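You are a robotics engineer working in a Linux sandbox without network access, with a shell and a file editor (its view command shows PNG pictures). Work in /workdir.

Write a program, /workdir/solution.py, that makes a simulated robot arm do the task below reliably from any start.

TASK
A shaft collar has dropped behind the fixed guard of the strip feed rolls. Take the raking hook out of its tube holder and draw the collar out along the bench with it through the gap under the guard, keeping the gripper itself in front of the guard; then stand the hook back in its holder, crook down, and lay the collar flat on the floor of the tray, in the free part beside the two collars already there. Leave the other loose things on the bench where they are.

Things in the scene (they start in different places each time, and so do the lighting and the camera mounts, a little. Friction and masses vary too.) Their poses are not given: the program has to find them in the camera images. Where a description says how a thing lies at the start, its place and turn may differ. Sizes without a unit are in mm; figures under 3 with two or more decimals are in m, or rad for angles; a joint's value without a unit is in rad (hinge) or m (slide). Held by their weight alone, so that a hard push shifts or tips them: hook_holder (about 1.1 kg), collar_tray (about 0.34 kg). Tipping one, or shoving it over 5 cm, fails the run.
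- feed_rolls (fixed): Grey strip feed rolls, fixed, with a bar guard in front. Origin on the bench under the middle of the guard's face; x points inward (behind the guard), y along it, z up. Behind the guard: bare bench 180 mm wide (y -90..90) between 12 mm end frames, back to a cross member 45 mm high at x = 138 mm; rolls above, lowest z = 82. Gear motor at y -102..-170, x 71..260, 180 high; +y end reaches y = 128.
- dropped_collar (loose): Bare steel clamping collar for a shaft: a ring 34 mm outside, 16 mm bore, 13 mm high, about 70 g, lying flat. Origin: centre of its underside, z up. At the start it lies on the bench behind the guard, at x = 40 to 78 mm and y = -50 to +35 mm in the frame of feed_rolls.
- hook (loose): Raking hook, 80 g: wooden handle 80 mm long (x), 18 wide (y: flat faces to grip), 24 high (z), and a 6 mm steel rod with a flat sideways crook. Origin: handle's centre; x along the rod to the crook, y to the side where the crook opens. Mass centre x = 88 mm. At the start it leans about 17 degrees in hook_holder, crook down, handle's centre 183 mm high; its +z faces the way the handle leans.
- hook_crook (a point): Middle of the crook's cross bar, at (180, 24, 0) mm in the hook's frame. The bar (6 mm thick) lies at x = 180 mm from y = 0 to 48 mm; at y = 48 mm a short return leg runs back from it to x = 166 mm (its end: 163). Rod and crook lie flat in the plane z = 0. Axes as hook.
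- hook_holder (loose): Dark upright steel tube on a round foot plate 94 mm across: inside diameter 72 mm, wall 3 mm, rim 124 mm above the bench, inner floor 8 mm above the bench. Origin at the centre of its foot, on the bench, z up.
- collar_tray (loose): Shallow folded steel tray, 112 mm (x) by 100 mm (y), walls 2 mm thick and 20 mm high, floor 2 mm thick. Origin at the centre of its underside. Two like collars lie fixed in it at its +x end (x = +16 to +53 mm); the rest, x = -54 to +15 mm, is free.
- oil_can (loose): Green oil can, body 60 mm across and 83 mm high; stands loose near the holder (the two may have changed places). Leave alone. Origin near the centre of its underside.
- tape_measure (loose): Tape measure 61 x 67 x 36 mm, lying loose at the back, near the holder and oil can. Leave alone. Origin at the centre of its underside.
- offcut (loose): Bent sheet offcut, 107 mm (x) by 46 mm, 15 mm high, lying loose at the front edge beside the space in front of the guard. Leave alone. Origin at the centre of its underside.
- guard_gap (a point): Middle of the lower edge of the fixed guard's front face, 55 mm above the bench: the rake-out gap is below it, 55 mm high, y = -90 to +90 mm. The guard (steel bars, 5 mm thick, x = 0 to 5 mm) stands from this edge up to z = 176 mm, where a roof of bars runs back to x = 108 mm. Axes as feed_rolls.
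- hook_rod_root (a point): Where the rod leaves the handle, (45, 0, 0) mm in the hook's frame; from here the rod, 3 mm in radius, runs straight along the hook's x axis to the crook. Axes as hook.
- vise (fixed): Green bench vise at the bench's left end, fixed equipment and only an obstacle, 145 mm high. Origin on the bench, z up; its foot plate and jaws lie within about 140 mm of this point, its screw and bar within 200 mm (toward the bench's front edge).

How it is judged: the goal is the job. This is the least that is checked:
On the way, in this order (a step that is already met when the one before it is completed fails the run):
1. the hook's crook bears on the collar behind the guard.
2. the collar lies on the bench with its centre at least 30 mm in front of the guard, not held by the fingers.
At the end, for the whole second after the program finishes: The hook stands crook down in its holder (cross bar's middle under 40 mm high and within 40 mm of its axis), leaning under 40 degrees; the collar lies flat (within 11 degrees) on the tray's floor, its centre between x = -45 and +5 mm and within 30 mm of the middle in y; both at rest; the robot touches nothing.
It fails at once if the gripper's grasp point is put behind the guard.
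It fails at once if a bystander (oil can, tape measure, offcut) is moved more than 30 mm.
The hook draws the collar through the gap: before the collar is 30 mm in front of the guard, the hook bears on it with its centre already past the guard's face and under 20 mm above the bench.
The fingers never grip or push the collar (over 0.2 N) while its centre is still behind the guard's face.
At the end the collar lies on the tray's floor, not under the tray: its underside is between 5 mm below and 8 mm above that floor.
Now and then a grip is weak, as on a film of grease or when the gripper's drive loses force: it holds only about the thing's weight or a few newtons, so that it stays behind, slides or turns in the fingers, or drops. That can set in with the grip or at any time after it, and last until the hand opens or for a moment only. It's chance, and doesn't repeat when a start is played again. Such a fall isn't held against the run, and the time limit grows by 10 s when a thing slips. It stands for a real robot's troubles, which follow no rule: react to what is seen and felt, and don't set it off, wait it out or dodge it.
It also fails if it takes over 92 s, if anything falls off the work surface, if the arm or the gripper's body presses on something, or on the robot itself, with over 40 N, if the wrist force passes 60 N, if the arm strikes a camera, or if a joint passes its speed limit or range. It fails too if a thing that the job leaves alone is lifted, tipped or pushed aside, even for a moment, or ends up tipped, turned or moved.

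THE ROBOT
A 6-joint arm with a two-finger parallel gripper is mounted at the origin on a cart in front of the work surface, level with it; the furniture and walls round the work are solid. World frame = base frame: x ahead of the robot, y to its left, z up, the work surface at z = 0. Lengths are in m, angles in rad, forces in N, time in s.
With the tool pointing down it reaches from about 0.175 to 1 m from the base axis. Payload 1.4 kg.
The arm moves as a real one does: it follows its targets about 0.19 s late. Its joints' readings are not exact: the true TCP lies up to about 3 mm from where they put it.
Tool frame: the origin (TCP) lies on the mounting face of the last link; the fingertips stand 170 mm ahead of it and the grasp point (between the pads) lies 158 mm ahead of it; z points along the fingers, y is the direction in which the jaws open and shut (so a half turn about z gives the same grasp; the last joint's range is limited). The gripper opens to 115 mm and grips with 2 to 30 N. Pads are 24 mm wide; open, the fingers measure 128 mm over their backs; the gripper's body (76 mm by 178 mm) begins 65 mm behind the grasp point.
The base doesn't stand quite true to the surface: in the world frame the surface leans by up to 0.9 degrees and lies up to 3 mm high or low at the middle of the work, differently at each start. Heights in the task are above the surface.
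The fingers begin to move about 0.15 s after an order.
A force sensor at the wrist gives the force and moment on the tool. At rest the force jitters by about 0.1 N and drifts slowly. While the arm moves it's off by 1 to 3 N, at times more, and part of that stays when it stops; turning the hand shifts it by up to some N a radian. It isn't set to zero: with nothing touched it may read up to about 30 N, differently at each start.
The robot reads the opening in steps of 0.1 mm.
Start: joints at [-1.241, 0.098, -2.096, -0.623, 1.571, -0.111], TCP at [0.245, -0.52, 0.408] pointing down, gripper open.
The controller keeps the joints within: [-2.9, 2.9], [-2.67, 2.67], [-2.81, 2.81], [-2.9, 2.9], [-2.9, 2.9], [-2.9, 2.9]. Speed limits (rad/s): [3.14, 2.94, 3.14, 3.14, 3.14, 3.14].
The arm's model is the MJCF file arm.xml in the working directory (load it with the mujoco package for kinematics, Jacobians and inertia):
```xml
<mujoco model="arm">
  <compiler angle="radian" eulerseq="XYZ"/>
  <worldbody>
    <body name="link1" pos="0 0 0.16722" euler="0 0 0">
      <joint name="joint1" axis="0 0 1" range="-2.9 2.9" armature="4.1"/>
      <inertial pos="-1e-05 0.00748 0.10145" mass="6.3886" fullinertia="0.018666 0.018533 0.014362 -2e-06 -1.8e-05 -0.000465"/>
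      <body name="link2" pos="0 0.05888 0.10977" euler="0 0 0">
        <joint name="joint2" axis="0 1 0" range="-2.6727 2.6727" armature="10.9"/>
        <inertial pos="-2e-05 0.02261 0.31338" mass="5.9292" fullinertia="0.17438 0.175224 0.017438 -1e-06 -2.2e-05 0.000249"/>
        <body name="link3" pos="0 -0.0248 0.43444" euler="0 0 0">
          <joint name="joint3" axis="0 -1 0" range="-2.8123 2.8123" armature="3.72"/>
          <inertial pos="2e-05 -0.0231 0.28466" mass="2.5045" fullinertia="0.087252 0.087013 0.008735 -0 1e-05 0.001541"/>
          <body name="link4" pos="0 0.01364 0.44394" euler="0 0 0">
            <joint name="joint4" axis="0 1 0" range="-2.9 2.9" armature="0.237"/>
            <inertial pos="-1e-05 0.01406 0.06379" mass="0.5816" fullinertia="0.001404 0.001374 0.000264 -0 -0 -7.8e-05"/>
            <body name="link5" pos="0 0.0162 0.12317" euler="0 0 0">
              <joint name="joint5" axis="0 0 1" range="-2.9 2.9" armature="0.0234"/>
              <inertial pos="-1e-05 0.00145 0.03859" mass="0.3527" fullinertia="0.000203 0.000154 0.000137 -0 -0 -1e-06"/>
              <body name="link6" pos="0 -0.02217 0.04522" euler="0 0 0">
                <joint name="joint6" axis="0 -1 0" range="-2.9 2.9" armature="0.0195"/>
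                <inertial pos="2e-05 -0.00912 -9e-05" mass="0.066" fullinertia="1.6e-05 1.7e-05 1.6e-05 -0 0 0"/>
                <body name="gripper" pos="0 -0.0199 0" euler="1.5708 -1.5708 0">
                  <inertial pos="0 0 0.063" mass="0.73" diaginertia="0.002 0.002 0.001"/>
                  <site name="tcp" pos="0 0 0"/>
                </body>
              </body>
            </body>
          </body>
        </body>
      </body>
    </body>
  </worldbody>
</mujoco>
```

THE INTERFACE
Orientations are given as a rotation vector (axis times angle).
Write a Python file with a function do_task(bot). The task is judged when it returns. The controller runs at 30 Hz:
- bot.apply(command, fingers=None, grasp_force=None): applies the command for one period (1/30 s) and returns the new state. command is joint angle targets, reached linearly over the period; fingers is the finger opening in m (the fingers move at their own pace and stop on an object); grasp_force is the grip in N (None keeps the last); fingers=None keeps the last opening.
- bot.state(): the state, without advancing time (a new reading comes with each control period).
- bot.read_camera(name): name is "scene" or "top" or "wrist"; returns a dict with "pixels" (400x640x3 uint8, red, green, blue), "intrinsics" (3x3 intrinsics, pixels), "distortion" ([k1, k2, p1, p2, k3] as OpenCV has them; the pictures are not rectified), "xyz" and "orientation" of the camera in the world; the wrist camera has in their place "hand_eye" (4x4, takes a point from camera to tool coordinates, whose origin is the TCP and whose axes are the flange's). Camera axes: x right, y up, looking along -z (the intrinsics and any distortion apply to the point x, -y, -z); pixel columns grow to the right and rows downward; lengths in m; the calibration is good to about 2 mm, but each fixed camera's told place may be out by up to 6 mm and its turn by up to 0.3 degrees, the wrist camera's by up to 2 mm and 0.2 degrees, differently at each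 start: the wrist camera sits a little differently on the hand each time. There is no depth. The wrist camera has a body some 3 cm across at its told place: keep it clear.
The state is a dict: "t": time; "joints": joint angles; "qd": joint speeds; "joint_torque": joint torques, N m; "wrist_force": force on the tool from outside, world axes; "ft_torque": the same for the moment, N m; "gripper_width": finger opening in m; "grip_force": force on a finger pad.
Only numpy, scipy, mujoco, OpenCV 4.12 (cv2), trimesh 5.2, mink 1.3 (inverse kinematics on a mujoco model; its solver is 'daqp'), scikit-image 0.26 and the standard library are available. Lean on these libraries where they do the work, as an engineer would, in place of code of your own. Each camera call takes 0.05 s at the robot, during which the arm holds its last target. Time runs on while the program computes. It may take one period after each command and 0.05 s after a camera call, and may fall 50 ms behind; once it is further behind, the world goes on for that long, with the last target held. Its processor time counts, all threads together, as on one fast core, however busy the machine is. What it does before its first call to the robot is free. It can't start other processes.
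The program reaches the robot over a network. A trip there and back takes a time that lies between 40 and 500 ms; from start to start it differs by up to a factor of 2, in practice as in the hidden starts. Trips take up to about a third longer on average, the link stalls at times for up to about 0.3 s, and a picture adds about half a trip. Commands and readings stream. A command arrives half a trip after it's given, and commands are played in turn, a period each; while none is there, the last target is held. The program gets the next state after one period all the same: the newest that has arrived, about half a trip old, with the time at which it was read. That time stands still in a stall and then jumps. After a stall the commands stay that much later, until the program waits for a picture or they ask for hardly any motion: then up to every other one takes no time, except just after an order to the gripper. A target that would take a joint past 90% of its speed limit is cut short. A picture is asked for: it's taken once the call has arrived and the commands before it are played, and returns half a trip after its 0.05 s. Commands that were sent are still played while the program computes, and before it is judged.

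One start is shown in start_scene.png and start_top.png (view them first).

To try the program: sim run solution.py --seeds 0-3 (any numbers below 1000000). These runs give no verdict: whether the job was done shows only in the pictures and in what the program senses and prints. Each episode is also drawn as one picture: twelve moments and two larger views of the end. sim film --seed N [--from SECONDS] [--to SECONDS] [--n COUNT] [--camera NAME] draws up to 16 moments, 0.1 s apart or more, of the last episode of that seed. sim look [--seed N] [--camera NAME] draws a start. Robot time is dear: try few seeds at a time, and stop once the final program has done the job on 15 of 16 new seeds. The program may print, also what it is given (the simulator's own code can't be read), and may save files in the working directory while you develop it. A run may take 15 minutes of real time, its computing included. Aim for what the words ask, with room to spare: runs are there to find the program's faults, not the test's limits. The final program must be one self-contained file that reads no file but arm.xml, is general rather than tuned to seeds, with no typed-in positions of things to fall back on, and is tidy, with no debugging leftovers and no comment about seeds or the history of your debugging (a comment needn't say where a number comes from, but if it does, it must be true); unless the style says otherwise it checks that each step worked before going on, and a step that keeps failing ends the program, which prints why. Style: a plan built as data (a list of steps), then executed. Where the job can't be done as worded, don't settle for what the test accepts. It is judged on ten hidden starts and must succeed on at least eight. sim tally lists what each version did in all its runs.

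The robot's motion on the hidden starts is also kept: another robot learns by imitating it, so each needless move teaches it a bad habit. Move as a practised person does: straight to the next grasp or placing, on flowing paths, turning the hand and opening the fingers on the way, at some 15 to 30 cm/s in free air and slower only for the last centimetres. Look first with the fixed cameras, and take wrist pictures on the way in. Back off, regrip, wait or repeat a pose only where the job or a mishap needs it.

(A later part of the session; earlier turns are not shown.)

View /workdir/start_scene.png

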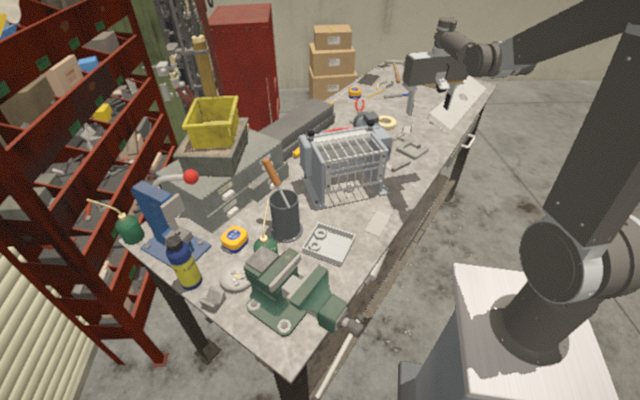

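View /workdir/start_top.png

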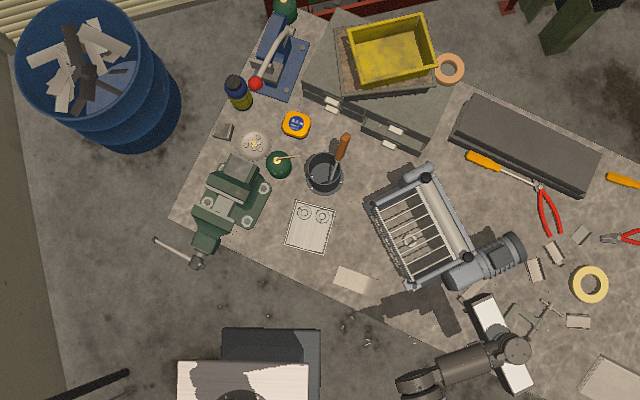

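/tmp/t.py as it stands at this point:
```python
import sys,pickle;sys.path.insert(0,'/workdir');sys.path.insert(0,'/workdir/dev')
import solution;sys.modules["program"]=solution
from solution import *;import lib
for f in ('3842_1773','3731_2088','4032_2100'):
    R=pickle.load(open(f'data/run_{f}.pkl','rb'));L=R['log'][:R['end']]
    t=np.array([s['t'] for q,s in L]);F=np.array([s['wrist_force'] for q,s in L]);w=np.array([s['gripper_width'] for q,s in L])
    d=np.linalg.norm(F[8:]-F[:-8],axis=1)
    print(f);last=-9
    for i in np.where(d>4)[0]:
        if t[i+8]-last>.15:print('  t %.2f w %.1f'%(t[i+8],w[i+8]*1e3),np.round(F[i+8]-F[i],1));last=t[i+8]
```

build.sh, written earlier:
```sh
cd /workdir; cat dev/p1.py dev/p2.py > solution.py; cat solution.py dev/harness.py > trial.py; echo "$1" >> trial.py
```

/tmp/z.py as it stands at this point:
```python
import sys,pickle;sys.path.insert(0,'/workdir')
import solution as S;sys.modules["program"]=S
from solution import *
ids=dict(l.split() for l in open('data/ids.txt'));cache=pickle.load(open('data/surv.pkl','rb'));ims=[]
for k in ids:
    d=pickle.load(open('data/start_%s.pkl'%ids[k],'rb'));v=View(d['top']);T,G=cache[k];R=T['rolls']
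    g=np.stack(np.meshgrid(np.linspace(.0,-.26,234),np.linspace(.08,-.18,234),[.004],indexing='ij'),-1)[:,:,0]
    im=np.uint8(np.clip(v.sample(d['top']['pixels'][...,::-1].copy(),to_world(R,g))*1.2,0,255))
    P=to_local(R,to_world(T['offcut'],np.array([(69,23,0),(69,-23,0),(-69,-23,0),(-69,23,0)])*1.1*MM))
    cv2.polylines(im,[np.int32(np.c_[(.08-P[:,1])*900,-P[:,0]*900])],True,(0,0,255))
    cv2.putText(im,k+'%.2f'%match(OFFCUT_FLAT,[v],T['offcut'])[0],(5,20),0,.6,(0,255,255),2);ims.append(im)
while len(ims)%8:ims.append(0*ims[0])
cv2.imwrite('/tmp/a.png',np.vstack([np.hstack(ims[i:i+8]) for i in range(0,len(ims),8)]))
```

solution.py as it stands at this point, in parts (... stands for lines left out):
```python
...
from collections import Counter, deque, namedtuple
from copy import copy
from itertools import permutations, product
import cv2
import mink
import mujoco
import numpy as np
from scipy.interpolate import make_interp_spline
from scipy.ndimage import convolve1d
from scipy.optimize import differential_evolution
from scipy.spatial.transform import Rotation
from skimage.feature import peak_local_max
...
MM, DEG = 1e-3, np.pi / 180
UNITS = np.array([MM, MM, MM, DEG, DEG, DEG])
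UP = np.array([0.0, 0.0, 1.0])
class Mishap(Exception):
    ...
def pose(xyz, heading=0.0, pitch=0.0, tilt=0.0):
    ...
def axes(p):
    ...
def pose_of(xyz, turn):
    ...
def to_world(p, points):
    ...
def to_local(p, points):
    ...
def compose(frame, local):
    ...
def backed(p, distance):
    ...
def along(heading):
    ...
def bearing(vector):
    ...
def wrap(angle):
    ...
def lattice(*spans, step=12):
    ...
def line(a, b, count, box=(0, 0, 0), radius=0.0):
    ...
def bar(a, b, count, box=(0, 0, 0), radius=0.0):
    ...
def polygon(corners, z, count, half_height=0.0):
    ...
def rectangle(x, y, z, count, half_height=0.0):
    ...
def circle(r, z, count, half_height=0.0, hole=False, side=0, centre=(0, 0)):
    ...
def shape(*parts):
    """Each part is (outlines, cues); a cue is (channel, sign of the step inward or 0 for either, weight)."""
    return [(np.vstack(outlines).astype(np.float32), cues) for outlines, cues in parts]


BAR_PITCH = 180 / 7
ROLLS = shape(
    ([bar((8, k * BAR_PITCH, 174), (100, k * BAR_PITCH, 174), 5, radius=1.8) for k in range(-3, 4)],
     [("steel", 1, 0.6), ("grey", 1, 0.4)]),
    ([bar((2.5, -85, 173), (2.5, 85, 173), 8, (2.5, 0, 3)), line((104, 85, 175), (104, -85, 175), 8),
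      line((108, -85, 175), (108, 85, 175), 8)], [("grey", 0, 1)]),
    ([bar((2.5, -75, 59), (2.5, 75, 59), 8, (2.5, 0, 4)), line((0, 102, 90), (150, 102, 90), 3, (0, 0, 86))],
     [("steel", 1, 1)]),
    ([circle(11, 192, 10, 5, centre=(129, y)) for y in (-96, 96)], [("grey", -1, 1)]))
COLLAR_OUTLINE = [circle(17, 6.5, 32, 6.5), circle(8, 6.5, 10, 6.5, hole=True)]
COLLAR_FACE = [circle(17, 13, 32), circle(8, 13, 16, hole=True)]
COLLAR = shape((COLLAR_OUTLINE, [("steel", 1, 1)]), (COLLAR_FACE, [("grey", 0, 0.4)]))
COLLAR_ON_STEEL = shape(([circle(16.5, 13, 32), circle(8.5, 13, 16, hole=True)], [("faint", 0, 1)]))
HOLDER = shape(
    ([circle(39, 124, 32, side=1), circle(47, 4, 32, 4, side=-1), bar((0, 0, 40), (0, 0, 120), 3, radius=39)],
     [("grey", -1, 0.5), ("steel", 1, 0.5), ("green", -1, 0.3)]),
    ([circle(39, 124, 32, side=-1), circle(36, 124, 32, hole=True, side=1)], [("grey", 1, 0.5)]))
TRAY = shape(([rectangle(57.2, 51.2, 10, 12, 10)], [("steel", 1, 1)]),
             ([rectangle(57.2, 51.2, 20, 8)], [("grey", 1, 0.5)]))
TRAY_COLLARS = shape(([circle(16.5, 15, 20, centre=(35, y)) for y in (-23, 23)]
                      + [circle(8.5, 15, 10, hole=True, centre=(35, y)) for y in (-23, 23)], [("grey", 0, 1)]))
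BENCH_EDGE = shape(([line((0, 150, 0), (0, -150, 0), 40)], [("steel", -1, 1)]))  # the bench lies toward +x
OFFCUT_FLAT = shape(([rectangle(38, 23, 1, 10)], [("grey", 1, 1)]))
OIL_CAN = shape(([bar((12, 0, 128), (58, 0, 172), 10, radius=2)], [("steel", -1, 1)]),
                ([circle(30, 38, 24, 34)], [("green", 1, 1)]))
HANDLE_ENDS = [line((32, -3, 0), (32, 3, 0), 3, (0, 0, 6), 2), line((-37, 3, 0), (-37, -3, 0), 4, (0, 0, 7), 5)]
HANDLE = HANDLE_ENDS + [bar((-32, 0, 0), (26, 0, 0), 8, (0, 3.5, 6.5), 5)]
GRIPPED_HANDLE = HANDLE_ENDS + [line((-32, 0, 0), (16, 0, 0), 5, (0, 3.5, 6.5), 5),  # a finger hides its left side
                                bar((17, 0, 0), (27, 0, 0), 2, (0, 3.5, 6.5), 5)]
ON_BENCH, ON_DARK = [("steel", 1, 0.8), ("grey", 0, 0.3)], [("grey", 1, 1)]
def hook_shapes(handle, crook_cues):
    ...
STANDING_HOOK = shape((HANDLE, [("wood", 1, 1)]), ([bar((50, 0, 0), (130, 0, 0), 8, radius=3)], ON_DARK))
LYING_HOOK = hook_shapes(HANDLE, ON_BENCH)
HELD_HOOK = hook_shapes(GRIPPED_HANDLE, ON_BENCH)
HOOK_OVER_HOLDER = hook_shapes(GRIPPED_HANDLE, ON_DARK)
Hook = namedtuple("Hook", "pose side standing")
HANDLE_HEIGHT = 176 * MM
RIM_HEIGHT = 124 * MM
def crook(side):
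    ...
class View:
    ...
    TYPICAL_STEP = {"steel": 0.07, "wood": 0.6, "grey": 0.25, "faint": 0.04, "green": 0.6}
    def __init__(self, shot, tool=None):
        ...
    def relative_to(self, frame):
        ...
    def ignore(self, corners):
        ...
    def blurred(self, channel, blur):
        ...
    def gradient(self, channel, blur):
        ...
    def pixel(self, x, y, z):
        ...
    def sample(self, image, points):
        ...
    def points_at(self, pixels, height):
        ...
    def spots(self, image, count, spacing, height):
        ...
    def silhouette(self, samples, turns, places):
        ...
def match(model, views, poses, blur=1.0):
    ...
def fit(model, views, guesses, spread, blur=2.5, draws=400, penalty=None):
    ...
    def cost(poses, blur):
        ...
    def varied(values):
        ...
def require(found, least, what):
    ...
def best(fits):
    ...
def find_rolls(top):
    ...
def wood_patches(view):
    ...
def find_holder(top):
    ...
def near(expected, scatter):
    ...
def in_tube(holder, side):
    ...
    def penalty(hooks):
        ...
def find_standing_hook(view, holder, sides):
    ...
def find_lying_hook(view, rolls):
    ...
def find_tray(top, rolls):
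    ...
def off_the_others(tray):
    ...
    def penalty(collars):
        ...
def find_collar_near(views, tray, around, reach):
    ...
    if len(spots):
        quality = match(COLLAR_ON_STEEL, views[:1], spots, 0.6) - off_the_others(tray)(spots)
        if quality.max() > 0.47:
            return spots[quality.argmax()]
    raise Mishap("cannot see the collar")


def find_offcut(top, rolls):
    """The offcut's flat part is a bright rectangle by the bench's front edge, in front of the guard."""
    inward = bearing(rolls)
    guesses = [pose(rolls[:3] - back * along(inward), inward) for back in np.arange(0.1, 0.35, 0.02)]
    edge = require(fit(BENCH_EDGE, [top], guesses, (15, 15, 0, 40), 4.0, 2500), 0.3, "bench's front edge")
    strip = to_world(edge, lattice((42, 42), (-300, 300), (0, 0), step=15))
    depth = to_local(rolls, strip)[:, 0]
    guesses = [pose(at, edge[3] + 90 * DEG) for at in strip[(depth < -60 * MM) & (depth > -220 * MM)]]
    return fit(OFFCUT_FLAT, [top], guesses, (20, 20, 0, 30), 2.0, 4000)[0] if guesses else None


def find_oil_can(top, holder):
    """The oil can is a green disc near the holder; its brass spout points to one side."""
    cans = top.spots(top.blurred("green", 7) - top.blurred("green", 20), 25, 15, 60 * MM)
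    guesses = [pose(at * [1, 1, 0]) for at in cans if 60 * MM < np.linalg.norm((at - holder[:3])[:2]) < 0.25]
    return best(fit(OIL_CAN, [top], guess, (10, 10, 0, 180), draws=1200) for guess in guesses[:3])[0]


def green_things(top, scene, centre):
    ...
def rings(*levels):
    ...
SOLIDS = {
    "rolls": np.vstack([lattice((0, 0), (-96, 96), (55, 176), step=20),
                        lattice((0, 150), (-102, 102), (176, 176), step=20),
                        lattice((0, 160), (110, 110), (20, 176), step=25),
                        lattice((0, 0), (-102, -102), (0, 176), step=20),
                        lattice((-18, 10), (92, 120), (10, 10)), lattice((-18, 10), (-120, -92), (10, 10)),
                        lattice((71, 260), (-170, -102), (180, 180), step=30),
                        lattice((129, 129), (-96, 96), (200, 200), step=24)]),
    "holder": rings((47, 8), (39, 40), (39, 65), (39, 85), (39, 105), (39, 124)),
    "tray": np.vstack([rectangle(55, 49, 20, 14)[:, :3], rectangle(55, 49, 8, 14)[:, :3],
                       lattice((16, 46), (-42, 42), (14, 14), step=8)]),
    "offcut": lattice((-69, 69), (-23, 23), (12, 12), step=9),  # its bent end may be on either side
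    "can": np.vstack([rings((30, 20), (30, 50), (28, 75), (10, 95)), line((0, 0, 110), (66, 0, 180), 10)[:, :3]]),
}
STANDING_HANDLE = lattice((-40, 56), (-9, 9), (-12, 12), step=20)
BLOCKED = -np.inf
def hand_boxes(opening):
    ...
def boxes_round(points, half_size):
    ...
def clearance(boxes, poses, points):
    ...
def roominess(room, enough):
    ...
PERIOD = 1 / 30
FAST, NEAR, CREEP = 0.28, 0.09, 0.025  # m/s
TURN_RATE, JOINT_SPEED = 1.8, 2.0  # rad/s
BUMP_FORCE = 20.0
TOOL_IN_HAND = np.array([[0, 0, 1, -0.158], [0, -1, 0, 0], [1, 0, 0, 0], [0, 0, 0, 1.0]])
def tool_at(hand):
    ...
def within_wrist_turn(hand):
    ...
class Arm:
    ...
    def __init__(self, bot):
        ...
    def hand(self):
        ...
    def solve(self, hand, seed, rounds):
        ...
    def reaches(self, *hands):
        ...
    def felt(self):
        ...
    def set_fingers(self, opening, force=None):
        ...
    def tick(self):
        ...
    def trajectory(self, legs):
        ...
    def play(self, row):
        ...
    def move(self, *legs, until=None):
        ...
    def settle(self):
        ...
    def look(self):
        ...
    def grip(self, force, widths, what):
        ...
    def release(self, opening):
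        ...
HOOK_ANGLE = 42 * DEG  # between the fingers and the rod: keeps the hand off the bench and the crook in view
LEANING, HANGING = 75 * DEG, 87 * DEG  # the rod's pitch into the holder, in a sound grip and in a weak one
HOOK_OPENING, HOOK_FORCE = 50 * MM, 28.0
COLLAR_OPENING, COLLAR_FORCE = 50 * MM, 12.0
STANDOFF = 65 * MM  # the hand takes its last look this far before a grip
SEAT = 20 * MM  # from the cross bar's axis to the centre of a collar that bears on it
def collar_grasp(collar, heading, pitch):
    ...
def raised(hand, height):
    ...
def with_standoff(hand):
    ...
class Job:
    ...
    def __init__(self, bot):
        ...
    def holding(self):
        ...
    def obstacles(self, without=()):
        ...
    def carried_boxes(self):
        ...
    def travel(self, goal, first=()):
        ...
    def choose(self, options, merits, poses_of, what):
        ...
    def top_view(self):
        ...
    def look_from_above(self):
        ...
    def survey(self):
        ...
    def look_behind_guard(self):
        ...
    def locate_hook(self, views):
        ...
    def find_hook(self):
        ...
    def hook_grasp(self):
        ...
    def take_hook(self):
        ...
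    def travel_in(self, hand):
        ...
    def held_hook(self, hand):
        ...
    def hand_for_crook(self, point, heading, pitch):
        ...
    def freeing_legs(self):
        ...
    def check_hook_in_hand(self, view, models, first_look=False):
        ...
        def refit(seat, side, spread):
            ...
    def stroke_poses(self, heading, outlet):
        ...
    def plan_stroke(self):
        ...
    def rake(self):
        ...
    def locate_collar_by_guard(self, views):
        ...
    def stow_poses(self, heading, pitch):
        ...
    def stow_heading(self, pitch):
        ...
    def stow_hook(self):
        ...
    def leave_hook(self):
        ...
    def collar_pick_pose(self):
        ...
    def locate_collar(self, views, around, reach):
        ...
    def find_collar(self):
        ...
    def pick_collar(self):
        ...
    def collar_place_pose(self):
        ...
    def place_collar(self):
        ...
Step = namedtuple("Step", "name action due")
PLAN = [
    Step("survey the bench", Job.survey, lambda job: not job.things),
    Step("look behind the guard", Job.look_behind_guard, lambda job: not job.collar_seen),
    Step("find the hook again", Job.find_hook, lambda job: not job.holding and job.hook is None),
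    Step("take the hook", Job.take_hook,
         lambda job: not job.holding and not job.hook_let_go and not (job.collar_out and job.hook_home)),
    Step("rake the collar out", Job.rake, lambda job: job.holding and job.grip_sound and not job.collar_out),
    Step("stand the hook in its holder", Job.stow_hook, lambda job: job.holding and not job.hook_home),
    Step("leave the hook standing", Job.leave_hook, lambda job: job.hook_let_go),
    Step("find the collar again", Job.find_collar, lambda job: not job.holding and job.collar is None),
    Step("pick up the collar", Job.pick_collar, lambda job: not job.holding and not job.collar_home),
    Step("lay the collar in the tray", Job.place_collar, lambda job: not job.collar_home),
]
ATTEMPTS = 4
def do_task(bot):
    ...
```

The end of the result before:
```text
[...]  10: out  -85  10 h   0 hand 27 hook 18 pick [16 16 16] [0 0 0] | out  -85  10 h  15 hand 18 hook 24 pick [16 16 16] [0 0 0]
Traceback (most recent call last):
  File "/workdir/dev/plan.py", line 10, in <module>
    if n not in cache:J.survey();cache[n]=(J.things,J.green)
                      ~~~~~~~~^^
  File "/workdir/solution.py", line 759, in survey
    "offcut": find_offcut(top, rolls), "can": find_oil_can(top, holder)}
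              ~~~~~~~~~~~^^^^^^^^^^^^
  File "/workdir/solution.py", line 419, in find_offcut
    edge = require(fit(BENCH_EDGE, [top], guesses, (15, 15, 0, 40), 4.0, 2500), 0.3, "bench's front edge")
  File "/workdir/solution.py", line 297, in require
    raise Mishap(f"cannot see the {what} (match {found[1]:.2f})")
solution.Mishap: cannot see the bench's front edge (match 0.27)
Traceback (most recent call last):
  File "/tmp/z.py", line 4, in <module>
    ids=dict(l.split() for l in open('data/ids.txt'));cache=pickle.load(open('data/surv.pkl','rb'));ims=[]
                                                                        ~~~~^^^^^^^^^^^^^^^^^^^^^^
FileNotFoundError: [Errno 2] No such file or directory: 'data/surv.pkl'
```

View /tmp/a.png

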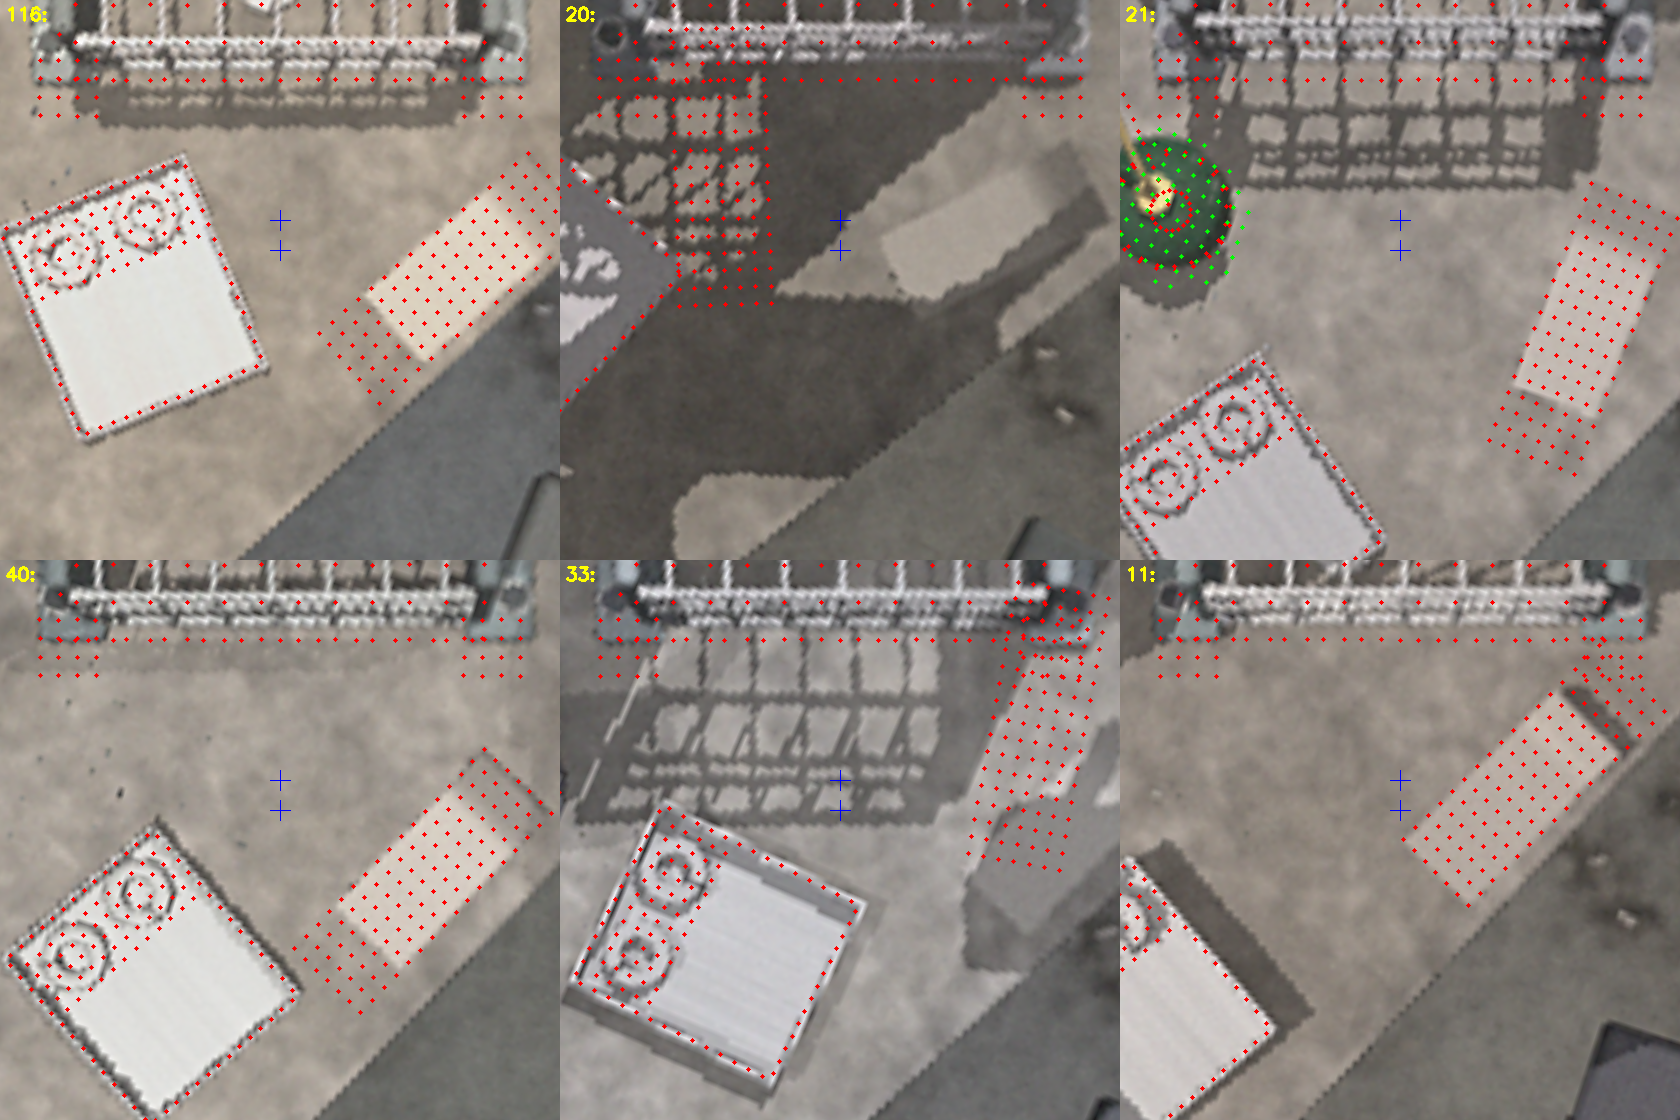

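```bash
cd /workdir && python - <<'EOF'
exec(open('dev/e.py').read())
rep(P1, '''BENCH_EDGE = shape(([line((0, 150, 0), (0, -150, 0), 40)], [("steel", -1, 1)]))  # the bench lies toward +x''',
'''BENCH_EDGE = shape(([line((0, -100, 0), (0, 250, 0), 50)], [("steel", 0, 1), ("grey", 0, 1)]))''')
rep(P1, '''require(fit(BENCH_EDGE, [top], guesses, (15, 15, 0, 40), 4.0, 2500), 0.3, "bench's front edge")''', '''fit(BENCH_EDGE, [top], guesses, (15, 15, 0, 40), 3.0, 4000)[0]''')
EOF
sh dev/build.sh ""; cat > /tmp/t.py <<'EOF'
import sys,pickle;sys.path.insert(0,'/workdir')
from solution import *
for l in open('data/ids.txt'):
    top=View(pickle.load(open('data/start_%s.pkl'%l.split()[1],'rb'))['top']);rolls=find_rolls(top);inward=bearing(rolls)
    g=[pose(rolls[:3]-b*along(inward),inward) for b in np.arange(.1,.35,.02)]
    e,q=fit(BENCH_EDGE,[top],g,(15,15,0,40),3.0,4000);o=find_offcut(top,rolls)
    print(l.split()[0],'%.2f head %.1f dist %.0f'%(q,e[3]/DEG,1e3*e[:3]@along(e[3])),'off',np.round(to_local(e,o[:3])[0]*1e3),np.round(wrap(o[3]-e[3]-np.pi/2)/DEG),end=' | ')
EOF
python /tmp/t.py | fold -w 180 -s; python dev/plan.py && python /tmp/z.py
```

View /tmp/a.png

```text
106: 0.49 head -0.7 dist 232 off 29.0 -23.0 | 8: 0.80 head -24.6 dist 369 off 37.0 -0.0 | 9: 0.72 head -24.7 dist 375 off 56.0 -15.0 | 10: 0.46 head -24.6 dist 368 off 68.0 1.0 | 
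11: 0.61 head -0.7 dist 146 off 53.0 1.0 | 12: 0.66 head -24.8 dist 368 off 43.0 7.0 | 13: 0.48 head -24.5 dist 372 off 57.0 23.0 | 14: 0.51 head 0.5 dist 233 off 54.0 22.0 | 15: 
0.71 head -24.4 dist 367 off 57.0 7.0 | 16: 0.73 head -24.5 dist 368 off 39.0 -4.0 | 17: 0.69 head -24.6 dist 363 off 23.0 1.0 | 18: 0.53 head -24.5 dist 369 off 37.0 10.0 | 19: 
0.58 head -24.3 dist 370 off 47.0 1.0 | 20: 0.59 head -0.4 dist 151 off 34.0 -19.0 | 21: 0.62 head -24.6 dist 371 off 60.0 23.0 | 22: 0.77 head -24.8 dist 368 off 60.0 -6.0 | 23: 
0.50 head -0.3 dist 240 off 59.0 -22.0 | 24: 0.72 head -24.4 dist 361 off 40.0 3.0 | 25: 0.43 head -24.2 dist 366 off 42.0 13.0 | 26: 0.54 head -24.6 dist 362 off 44.0 6.0 | 27: 
0.66 head -24.3 dist 373 off 45.0 -3.0 | 28: 0.53 head -24.3 dist 366 off 62.0 16.0 | 29: 0.54 head -24.3 dist 367 off 32.0 14.0 | 30: 0.44 head -0.8 dist 228 off 37.0 30.0 | 31: 
0.72 head -24.6 dist 375 off 42.0 -5.0 | 32: 0.64 head -24.5 dist 365 off 38.0 -2.0 | 33: 0.49 head -24.4 dist 369 off 22.0 -2.0 | 34: 0.73 head -24.5 dist 369 off 28.0 8.0 | 35: 
0.67 head -24.5 dist 367 off 57.0 25.0 | 36: 0.75 head -24.5 dist 366 off 68.0 20.0 | 37: 0.70 head -24.5 dist 372 off 53.0 7.0 | 38: 0.70 head -24.6 dist 371 off 66.0 -7.0 | 39: 
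0.74 head -24.5 dist 372 off 35.0 2.0 | 40: 0.60 head -24.6 dist 365 off 44.0 0.0 | 41: 0.51 head -24.5 dist 364 off 27.0 10.0 | 42: 0.64 head -24.6 dist 371 off 57.0 -3.0 | 116: 
0.72 head -24.7 dist 365 off 31.0 -2.0 | 106: out  -85  20 h  -5 hand 28 hook 25 pick [16 16 16] [0 0 0] | out  -85  20 h   0 hand 18 hook 27 pick [16 16 16] [0 0 0]
  8: out  -85  30 h -15 hand 19 hook 11 pick [15 16 15] [0 0 0] | out  -85  30 h  -5 hand 11 hook 14 pick [15 16 15] [0 0 0]
  9: out  -85  20 h   0 hand 18 hook 22 pick [16 16 16] [0 0 0] | out  -85  20 h   0 hand 24 hook 21 pick [16 16 16] [0 0 0]
 10: out  -85  20 h  -5 hand 15 hook 17 pick [16 16 10] [0 0 0] | out  -85  20 h  15 hand 18 hook 20 pick [16 16 10] [0 0 0]
 11: out  -85  20 h -20 hand 18 hook 21 pick [16 16 16] [0 0 0] | out  -85  20 h  -5 hand 18 hook 21 pick [16 16 16] [0 0 0]
 12: out  -85  30 h -10 hand  9 hook 10 pick [16 16 16] [0 0 0] | out  -85  30 h  10 hand 27 hook 18 pick [16 16 16] [0 0 0]
 13: out  -85  20 h   0 hand 16 hook 19 pick [16 16 16] [0 0 0] | out  -85  20 h  10 hand 20 hook 22 pick [16 16 16] [0 0 0]
 14: out  -85  20 h -25 hand 21 hook 19 pick [16 16 16] [0 0 0] | out  -85  30 h -15 hand 11 hook 18 pick [16 16 16] [0 0 0]
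 15: out  -85  -0 h   0 hand 15 hook 20 pick [16 16 16] [0 0 0] | out  -85  -0 h   5 hand 15 hook 16 pick [16 16 16] [0 0 0]
 16: out  -85  20 h   0 hand 23 hook 20 pick [16 16 16] [0 0 0] | out  -85  20 h  10 hand 19 hook 26 pick [16 16 16] [0 0 0]
 17: out  -85  20 h   0 hand 27 hook 15 pick [16 16 16] [0 0 0] | out  -85  20 h  10 hand 24 hook 17 pick [16 16 16] [0 0 0]
 18: out  -85 -10 h   0 hand 15 hook  9 pick [15 16 15] [0 0 0] | out  -85 -10 h   0 hand 15 hook  8 pick [15 16 15] [0 0 0]
 19: out  -85  10 h   0 hand 27 hook  9 pick [16 16 16] [0 0 0] | out  -85  10 h  15 hand 22 hook 10 pick [16 16 16] [0 0 0]
 20: out  -85  20 h -15 hand 16 hook 28 pick [16 16 16] [0 0 0] | out  -85  20 h  -5 hand 10 hook 16 pick [16 16 16] [0 0 0]
 21: out  -85 -30 h   5 hand 16 hook 22 pick [10 10  7] [  0 -15  30] | out  -70 -30 h  15 hand -3 hook 25 pick [5 7 4] [ 0 15  0]
 22: out  -85  50 h -15 hand 15 hook 11 pick [16 16 14] [0 0 0] | out  -70  40 h   5 hand 22 hook 18 pick [8 8 6] [15 15 15]
 23: out  -85  20 h   0 hand 25 hook 16 pick [16 16 16] [0 0 0] | out  -85  20 h   0 hand 15 hook 16 pick [16 16 16] [0 0 0]
 24: out  -85  20 h -10 hand 27 hook 27 pick [16 16 16] [0 0 0] | out  -85  30 h   5 hand 24 hook 27 pick [16 16 16] [0 0 0]
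 25: out  -85  20 h   0 hand 24 hook 26 pick [16 16 16] [0 0 0] | out  -85  20 h   0 hand 26 hook 26 pick [16 16 16] [0 0 0]
 26: out  -85  20 h  -5 hand 31 hook 28 pick [16 16 16] [0 0 0] | out  -85  20 h   0 hand 33 hook 26 pick [16 16 16] [0 0 0]
 27: out  -85  20 h   0 hand 25 hook 30 pick [16 16 16] [0 0 0] | out  -85  20 h   5 hand 28 hook 29 pick [16 16 16] [0 0 0]
 28: out  -85  30 h -10 hand 15 hook 15 pick [16 16 16] [0 0 0] | out  -85  30 h   5 hand 15 hook 19 pick [16 16 16] [0 0 0]
 29: out  -85  20 h   0 hand 27 hook 23 pick [16 16 16] [0 0 0] | out  -85  20 h   5 hand 18 hook 24 pick [16 16 16] [0 0 0]
 30: out  -85  20 h  -5 hand 26 hook 14 pick [16 16 16] [0 0 0] | out  -85  20 h   0 hand 22 hook 16 pick [16 16 16] [0 0 0]
 31: out  -85   0 h  -5 hand 17 hook 18 pick [16 16 16] [0 0 0] | out  -85   0 h   0 hand 15 hook 15 pick [16 16 16] [0 0 0]
 32: out  -70  10 h -10 hand 14 hook 15 pick [5 7 8] [ 0 15 15] | out  -70  10 h   0 hand  7 hook 12 pick [5 7 8] [ 0 15 15]
 33: out  -85 -30 h  -5 hand 13 hook  6 pick [15 16 15] [0 0 0] | out  -70  10 h  10 hand 12 hook  5 pick [5 7 8] [ 0 15 15]
 34: out  -85  20 h -15 hand 25 hook  6 pick [15 15 14] [0 0 0] | out  -85  20 h -10 hand  5 hook  8 pick [15 15 14] [0 0 0]
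 35: out  -85  40 h   0 hand 15 hook 22 pick [16 16 16] [0 0 0] | out  -85  40 h   0 hand 32 hook 29 pick [16 16 16] [0 0 0]
 36: out  -85  30 h -15 hand 19 hook 21 pick [16 16 16] [0 0 0] | out  -85  30 h   0 hand 15 hook 24 pick [16 16 16] [0 0 0]
 37: out  -85  20 h  -5 hand 15 hook 24 pick [16 16 16] [0 0 0] | out  -85  20 h   0 hand 26 hook 24 pick [16 16 16] [0 0 0]
 38: out  -85  20 h  -5 hand 15 hook 20 pick [16 16 16] [0 0 0] | out  -85  20 h   5 hand 21 hook 17 pick [16 16 16] [0 0 0]
 39: out  -85  20 h  -5 hand 16 hook 14 pick [16 16 16] [0 0 0] | out  -85  20 h   0 hand 19 hook 18 pick [16 16 16] [0 0 0]
 40: out  -85   0 h -10 hand 16 hook  6 pick [16 15 13] [0 0 0] | out  -70  20 h  15 hand 22 hook  6 pick [8 9 6] [15 15 15]
 41: out  -85  20 h  -5 hand 26 hook 16 pick [16 16 16] [0 0 0] | out  -85  20 h   5 hand 23 hook 18 pick [16 16 16] [0 0 0]
 42: out  -85  20 h  -5 hand 17 hook 21 pick [16 16 16] [0 0 0] | out  -85  20 h   5 hand 22 hook 20 pick [16 16 16] [0 0 0]
116: out  -70 -10 h -10 hand  8 hook  4 pick [5 7 3] [ 0 15  0] | out  -70 -10 h  -5 hand -9 hook  3 pick [5 7 3] [ 0 15  0]
```

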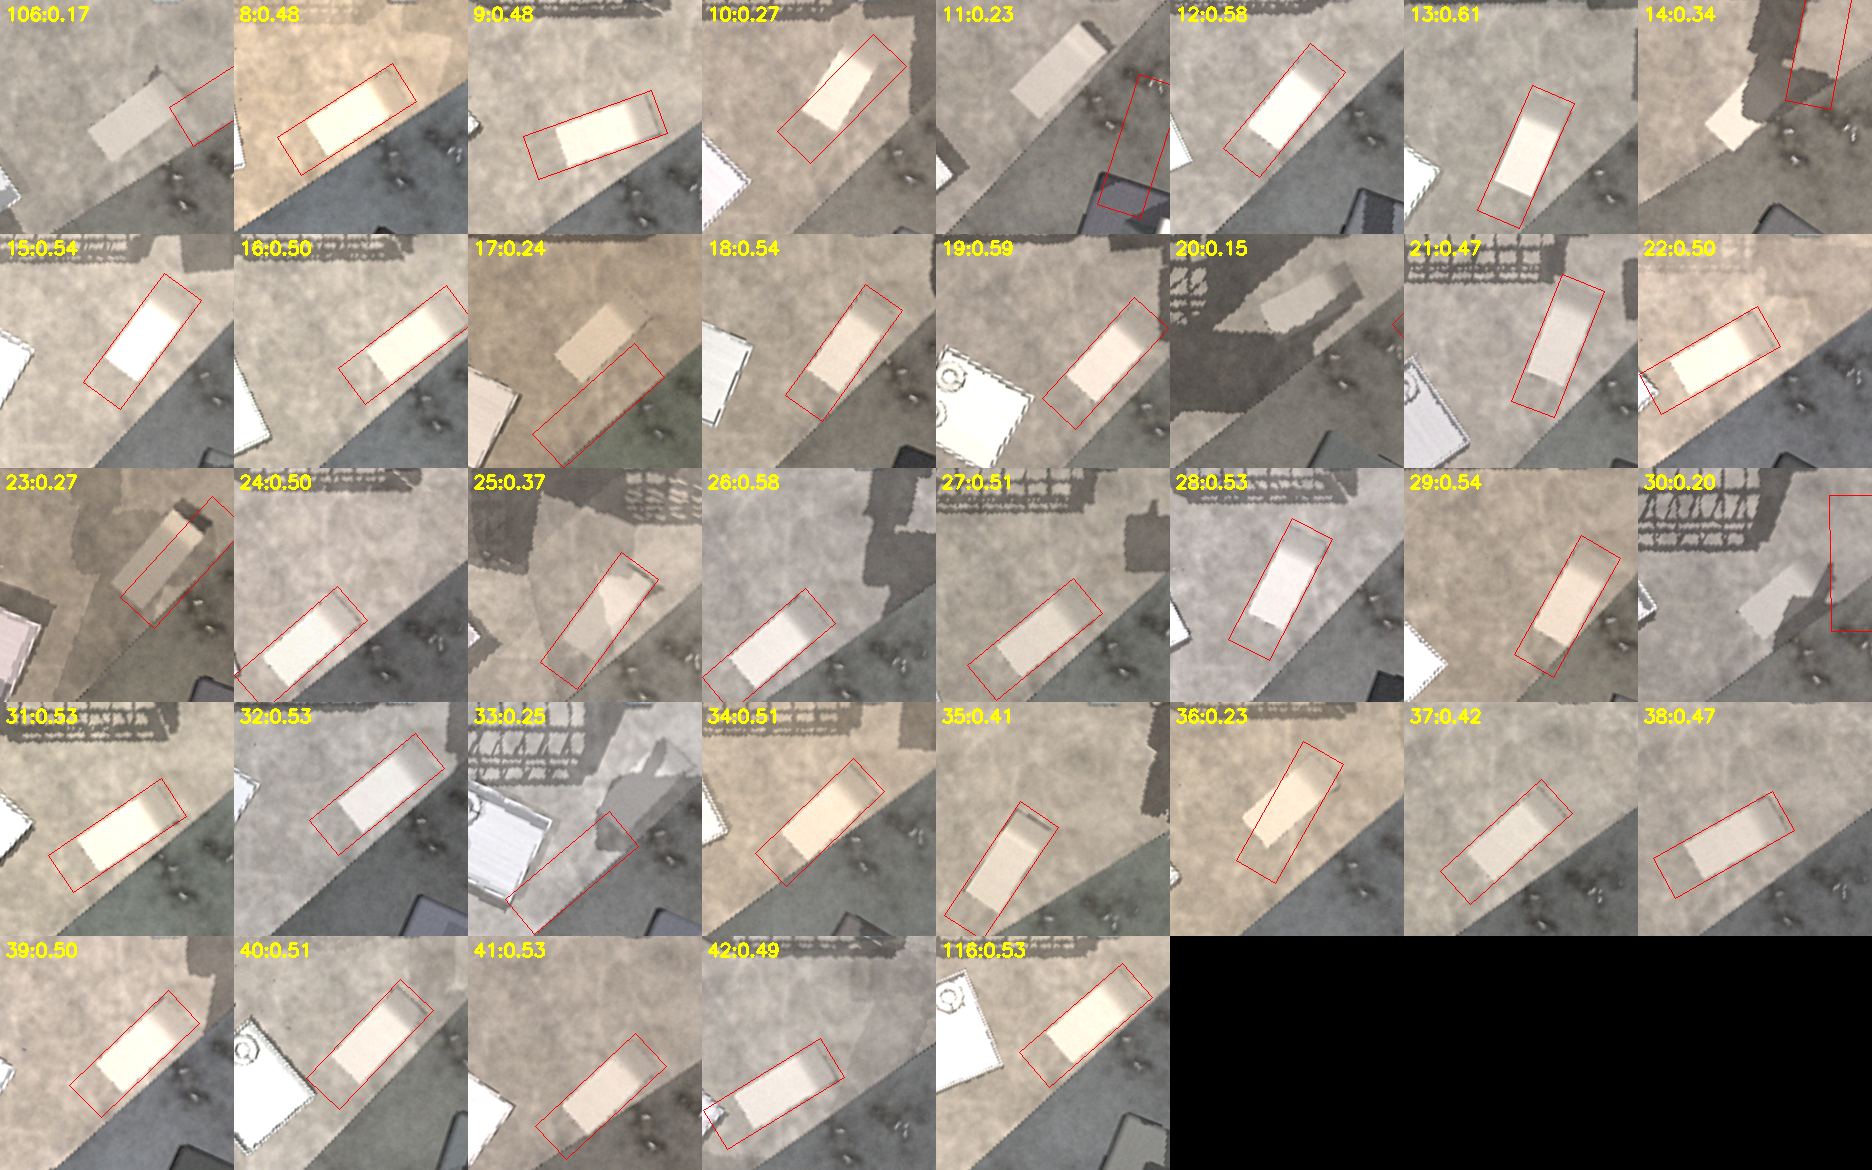

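```bash
cd /workdir && python - <<'EOF'
exec(open('dev/e.py').read())
between(P1, "BENCH_EDGE =", "OFFCUT_FLAT =", "")
between(P1, "def find_offcut", "def find_oil_can", '''def find_offcut(top, rolls):
    """The offcut's flat part is a bright rectangle, looked for aslant in front of the guard's right half."""
    window = to_world(rolls, lattice((-190, -85), (-100, -10), (0, 0), step=53))
    return best(fit(OFFCUT_FLAT, [top], pose(at, rolls[3] - 45 * DEG), (30, 30, 0, 35), 2.0, 900) for at in window)[0]


''')
EOF
sh dev/build.sh ""; rm data/surv.pkl; python dev/plan.py | awk '{print}' | grep -E "hand +(-|[0-9] )|hook +(-|[0-5] )|pick \[ ?(-|[0-6] )"; python /tmp/z.py
cat > /tmp/t.py <<'EOF'
import sys,pickle,os;sys.path.insert(0,'/workdir')
import solution as S;sys.modules["program"]=S
from solution import *
cache=pickle.load(open('data/surv.pkl','rb'));ids=dict(l.split() for l in open('data/ids.txt'))
for n in('116:','21:','34:','32:'):
    d=pickle.load(open('data/start_%s.pkl'%ids[n],'rb'))
    class B:state=staticmethod(lambda:d['state'])
    J=Job(B);J.things,J.green=cache[n];R=J.things['rolls'];J.arm.opening=.018;J.in_hand=Hook(pose((.004,.001,.003),0,-41*DEG),-1,False)
    J.collar=pose(to_world(R,(75*MM,35*MM,0)));h,o=J.plan_stroke();P=np.array(J.stroke_poses(h,o));print(n,(h-R[3])/DEG,np.round(to_local(R,P[:,:3])*1e3).tolist())
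    for k,p in list(J.things.items())+[('g',None)]:
        pts=J.green if p is None else to_world(p,SOLIDS[k]);c=np.array([clearance(b[None],P,pts) for b in hand_boxes(.018)])
        if c.min()<.012:print('  ',k,np.round(c.min(0)*1e3),c.argmin(0))
EOF
python /tmp/t.py
```

View /tmp/a.png

```text
 11: out  -70  40 h -20 hand  8 hook 19 pick [8 8 6] [15 15 15] | out  -85  50 h -15 hand  9 hook 14 pick [16 12 16] [0 0 0]
 12: out  -85  30 h -10 hand  9 hook 10 pick [16 16 16] [0 0 0] | out  -85  30 h  10 hand 27 hook 18 pick [16 16 16] [0 0 0]
 20: out  -70  40 h -15 hand 10 hook  5 pick [8 8 6] [15 15 15] | out  -70  40 h   5 hand 18 hook 15 pick [8 8 6] [15 15 15]
 21: out  -85 -30 h   5 hand 16 hook 22 pick [10  9  7] [  0 -15  30] | out  -70 -30 h  15 hand -3 hook 25 pick [5 7 4] [ 0 15  0]
 32: out  -70  10 h -10 hand 14 hook 15 pick [5 7 8] [ 0 15 15] | out  -70  10 h   0 hand  7 hook 12 pick [5 7 8] [ 0 15 15]
 33: out  -70  10 h  -5 hand 13 hook  4 pick [5 7 8] [ 0 15 15] | out  -70  10 h  10 hand 12 hook  5 pick [5 7 8] [ 0 15 15]
 34: out  -85  20 h -15 hand 25 hook  6 pick [15 15 14] [0 0 0] | out  -85  20 h -10 hand  5 hook  8 pick [15 15 14] [0 0 0]
116: out  -70 -10 h -10 hand  8 hook  4 pick [5 7 3] [ 0 15  0] | out  -70  -0 h   0 hand  7 hook  0 pick [  1   5 -99] [15  0  0]
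116: 0.0 [[-203.0, 60.0, 78.0], [-71.0, 60.0, 44.0], [-68.0, 60.0, 42.0], [-84.0, 58.0, 48.0], [-219.0, 23.0, 79.0]]
   holder [48.  9.  9. 11. 55.] [4 4 4 4 4]
   tray [51.  7.  7. 11. 59.] [0 1 1 1 0]
   g [ 7. 34. 28. 36. 25.] [4 4 4 4 4]
21: 14.999999999999995 [[-204.0, 23.0, 78.0], [-72.0, 21.0, 44.0], [-69.0, 22.0, 42.0], [-85.0, 16.0, 48.0], [-220.0, -46.0, 79.0]]
   g [46.  5. -3.  4. 88.] [4 4 4 4 4]
34: -10.000000000000002 [[-196.0, 85.0, 78.0], [-66.0, 80.0, 44.0], [-63.0, 79.0, 42.0], [-80.0, 79.0, 48.0], [-228.0, 68.0, 79.0]]
   tray [38.  7.  5.  9. 55.] [0 0 0 0 0]
32: 0.0 [[-203.0, 60.0, 78.0], [-71.0, 60.0, 44.0], [-68.0, 60.0, 42.0], [-84.0, 58.0, 48.0], [-219.0, 33.0, 79.0]]
   tray [54.  8.  8.  9. 62.] [0 0 0 0 0]
   g [ 7. 40. 39. 42. 19.] [4 4 4 4 4]
```

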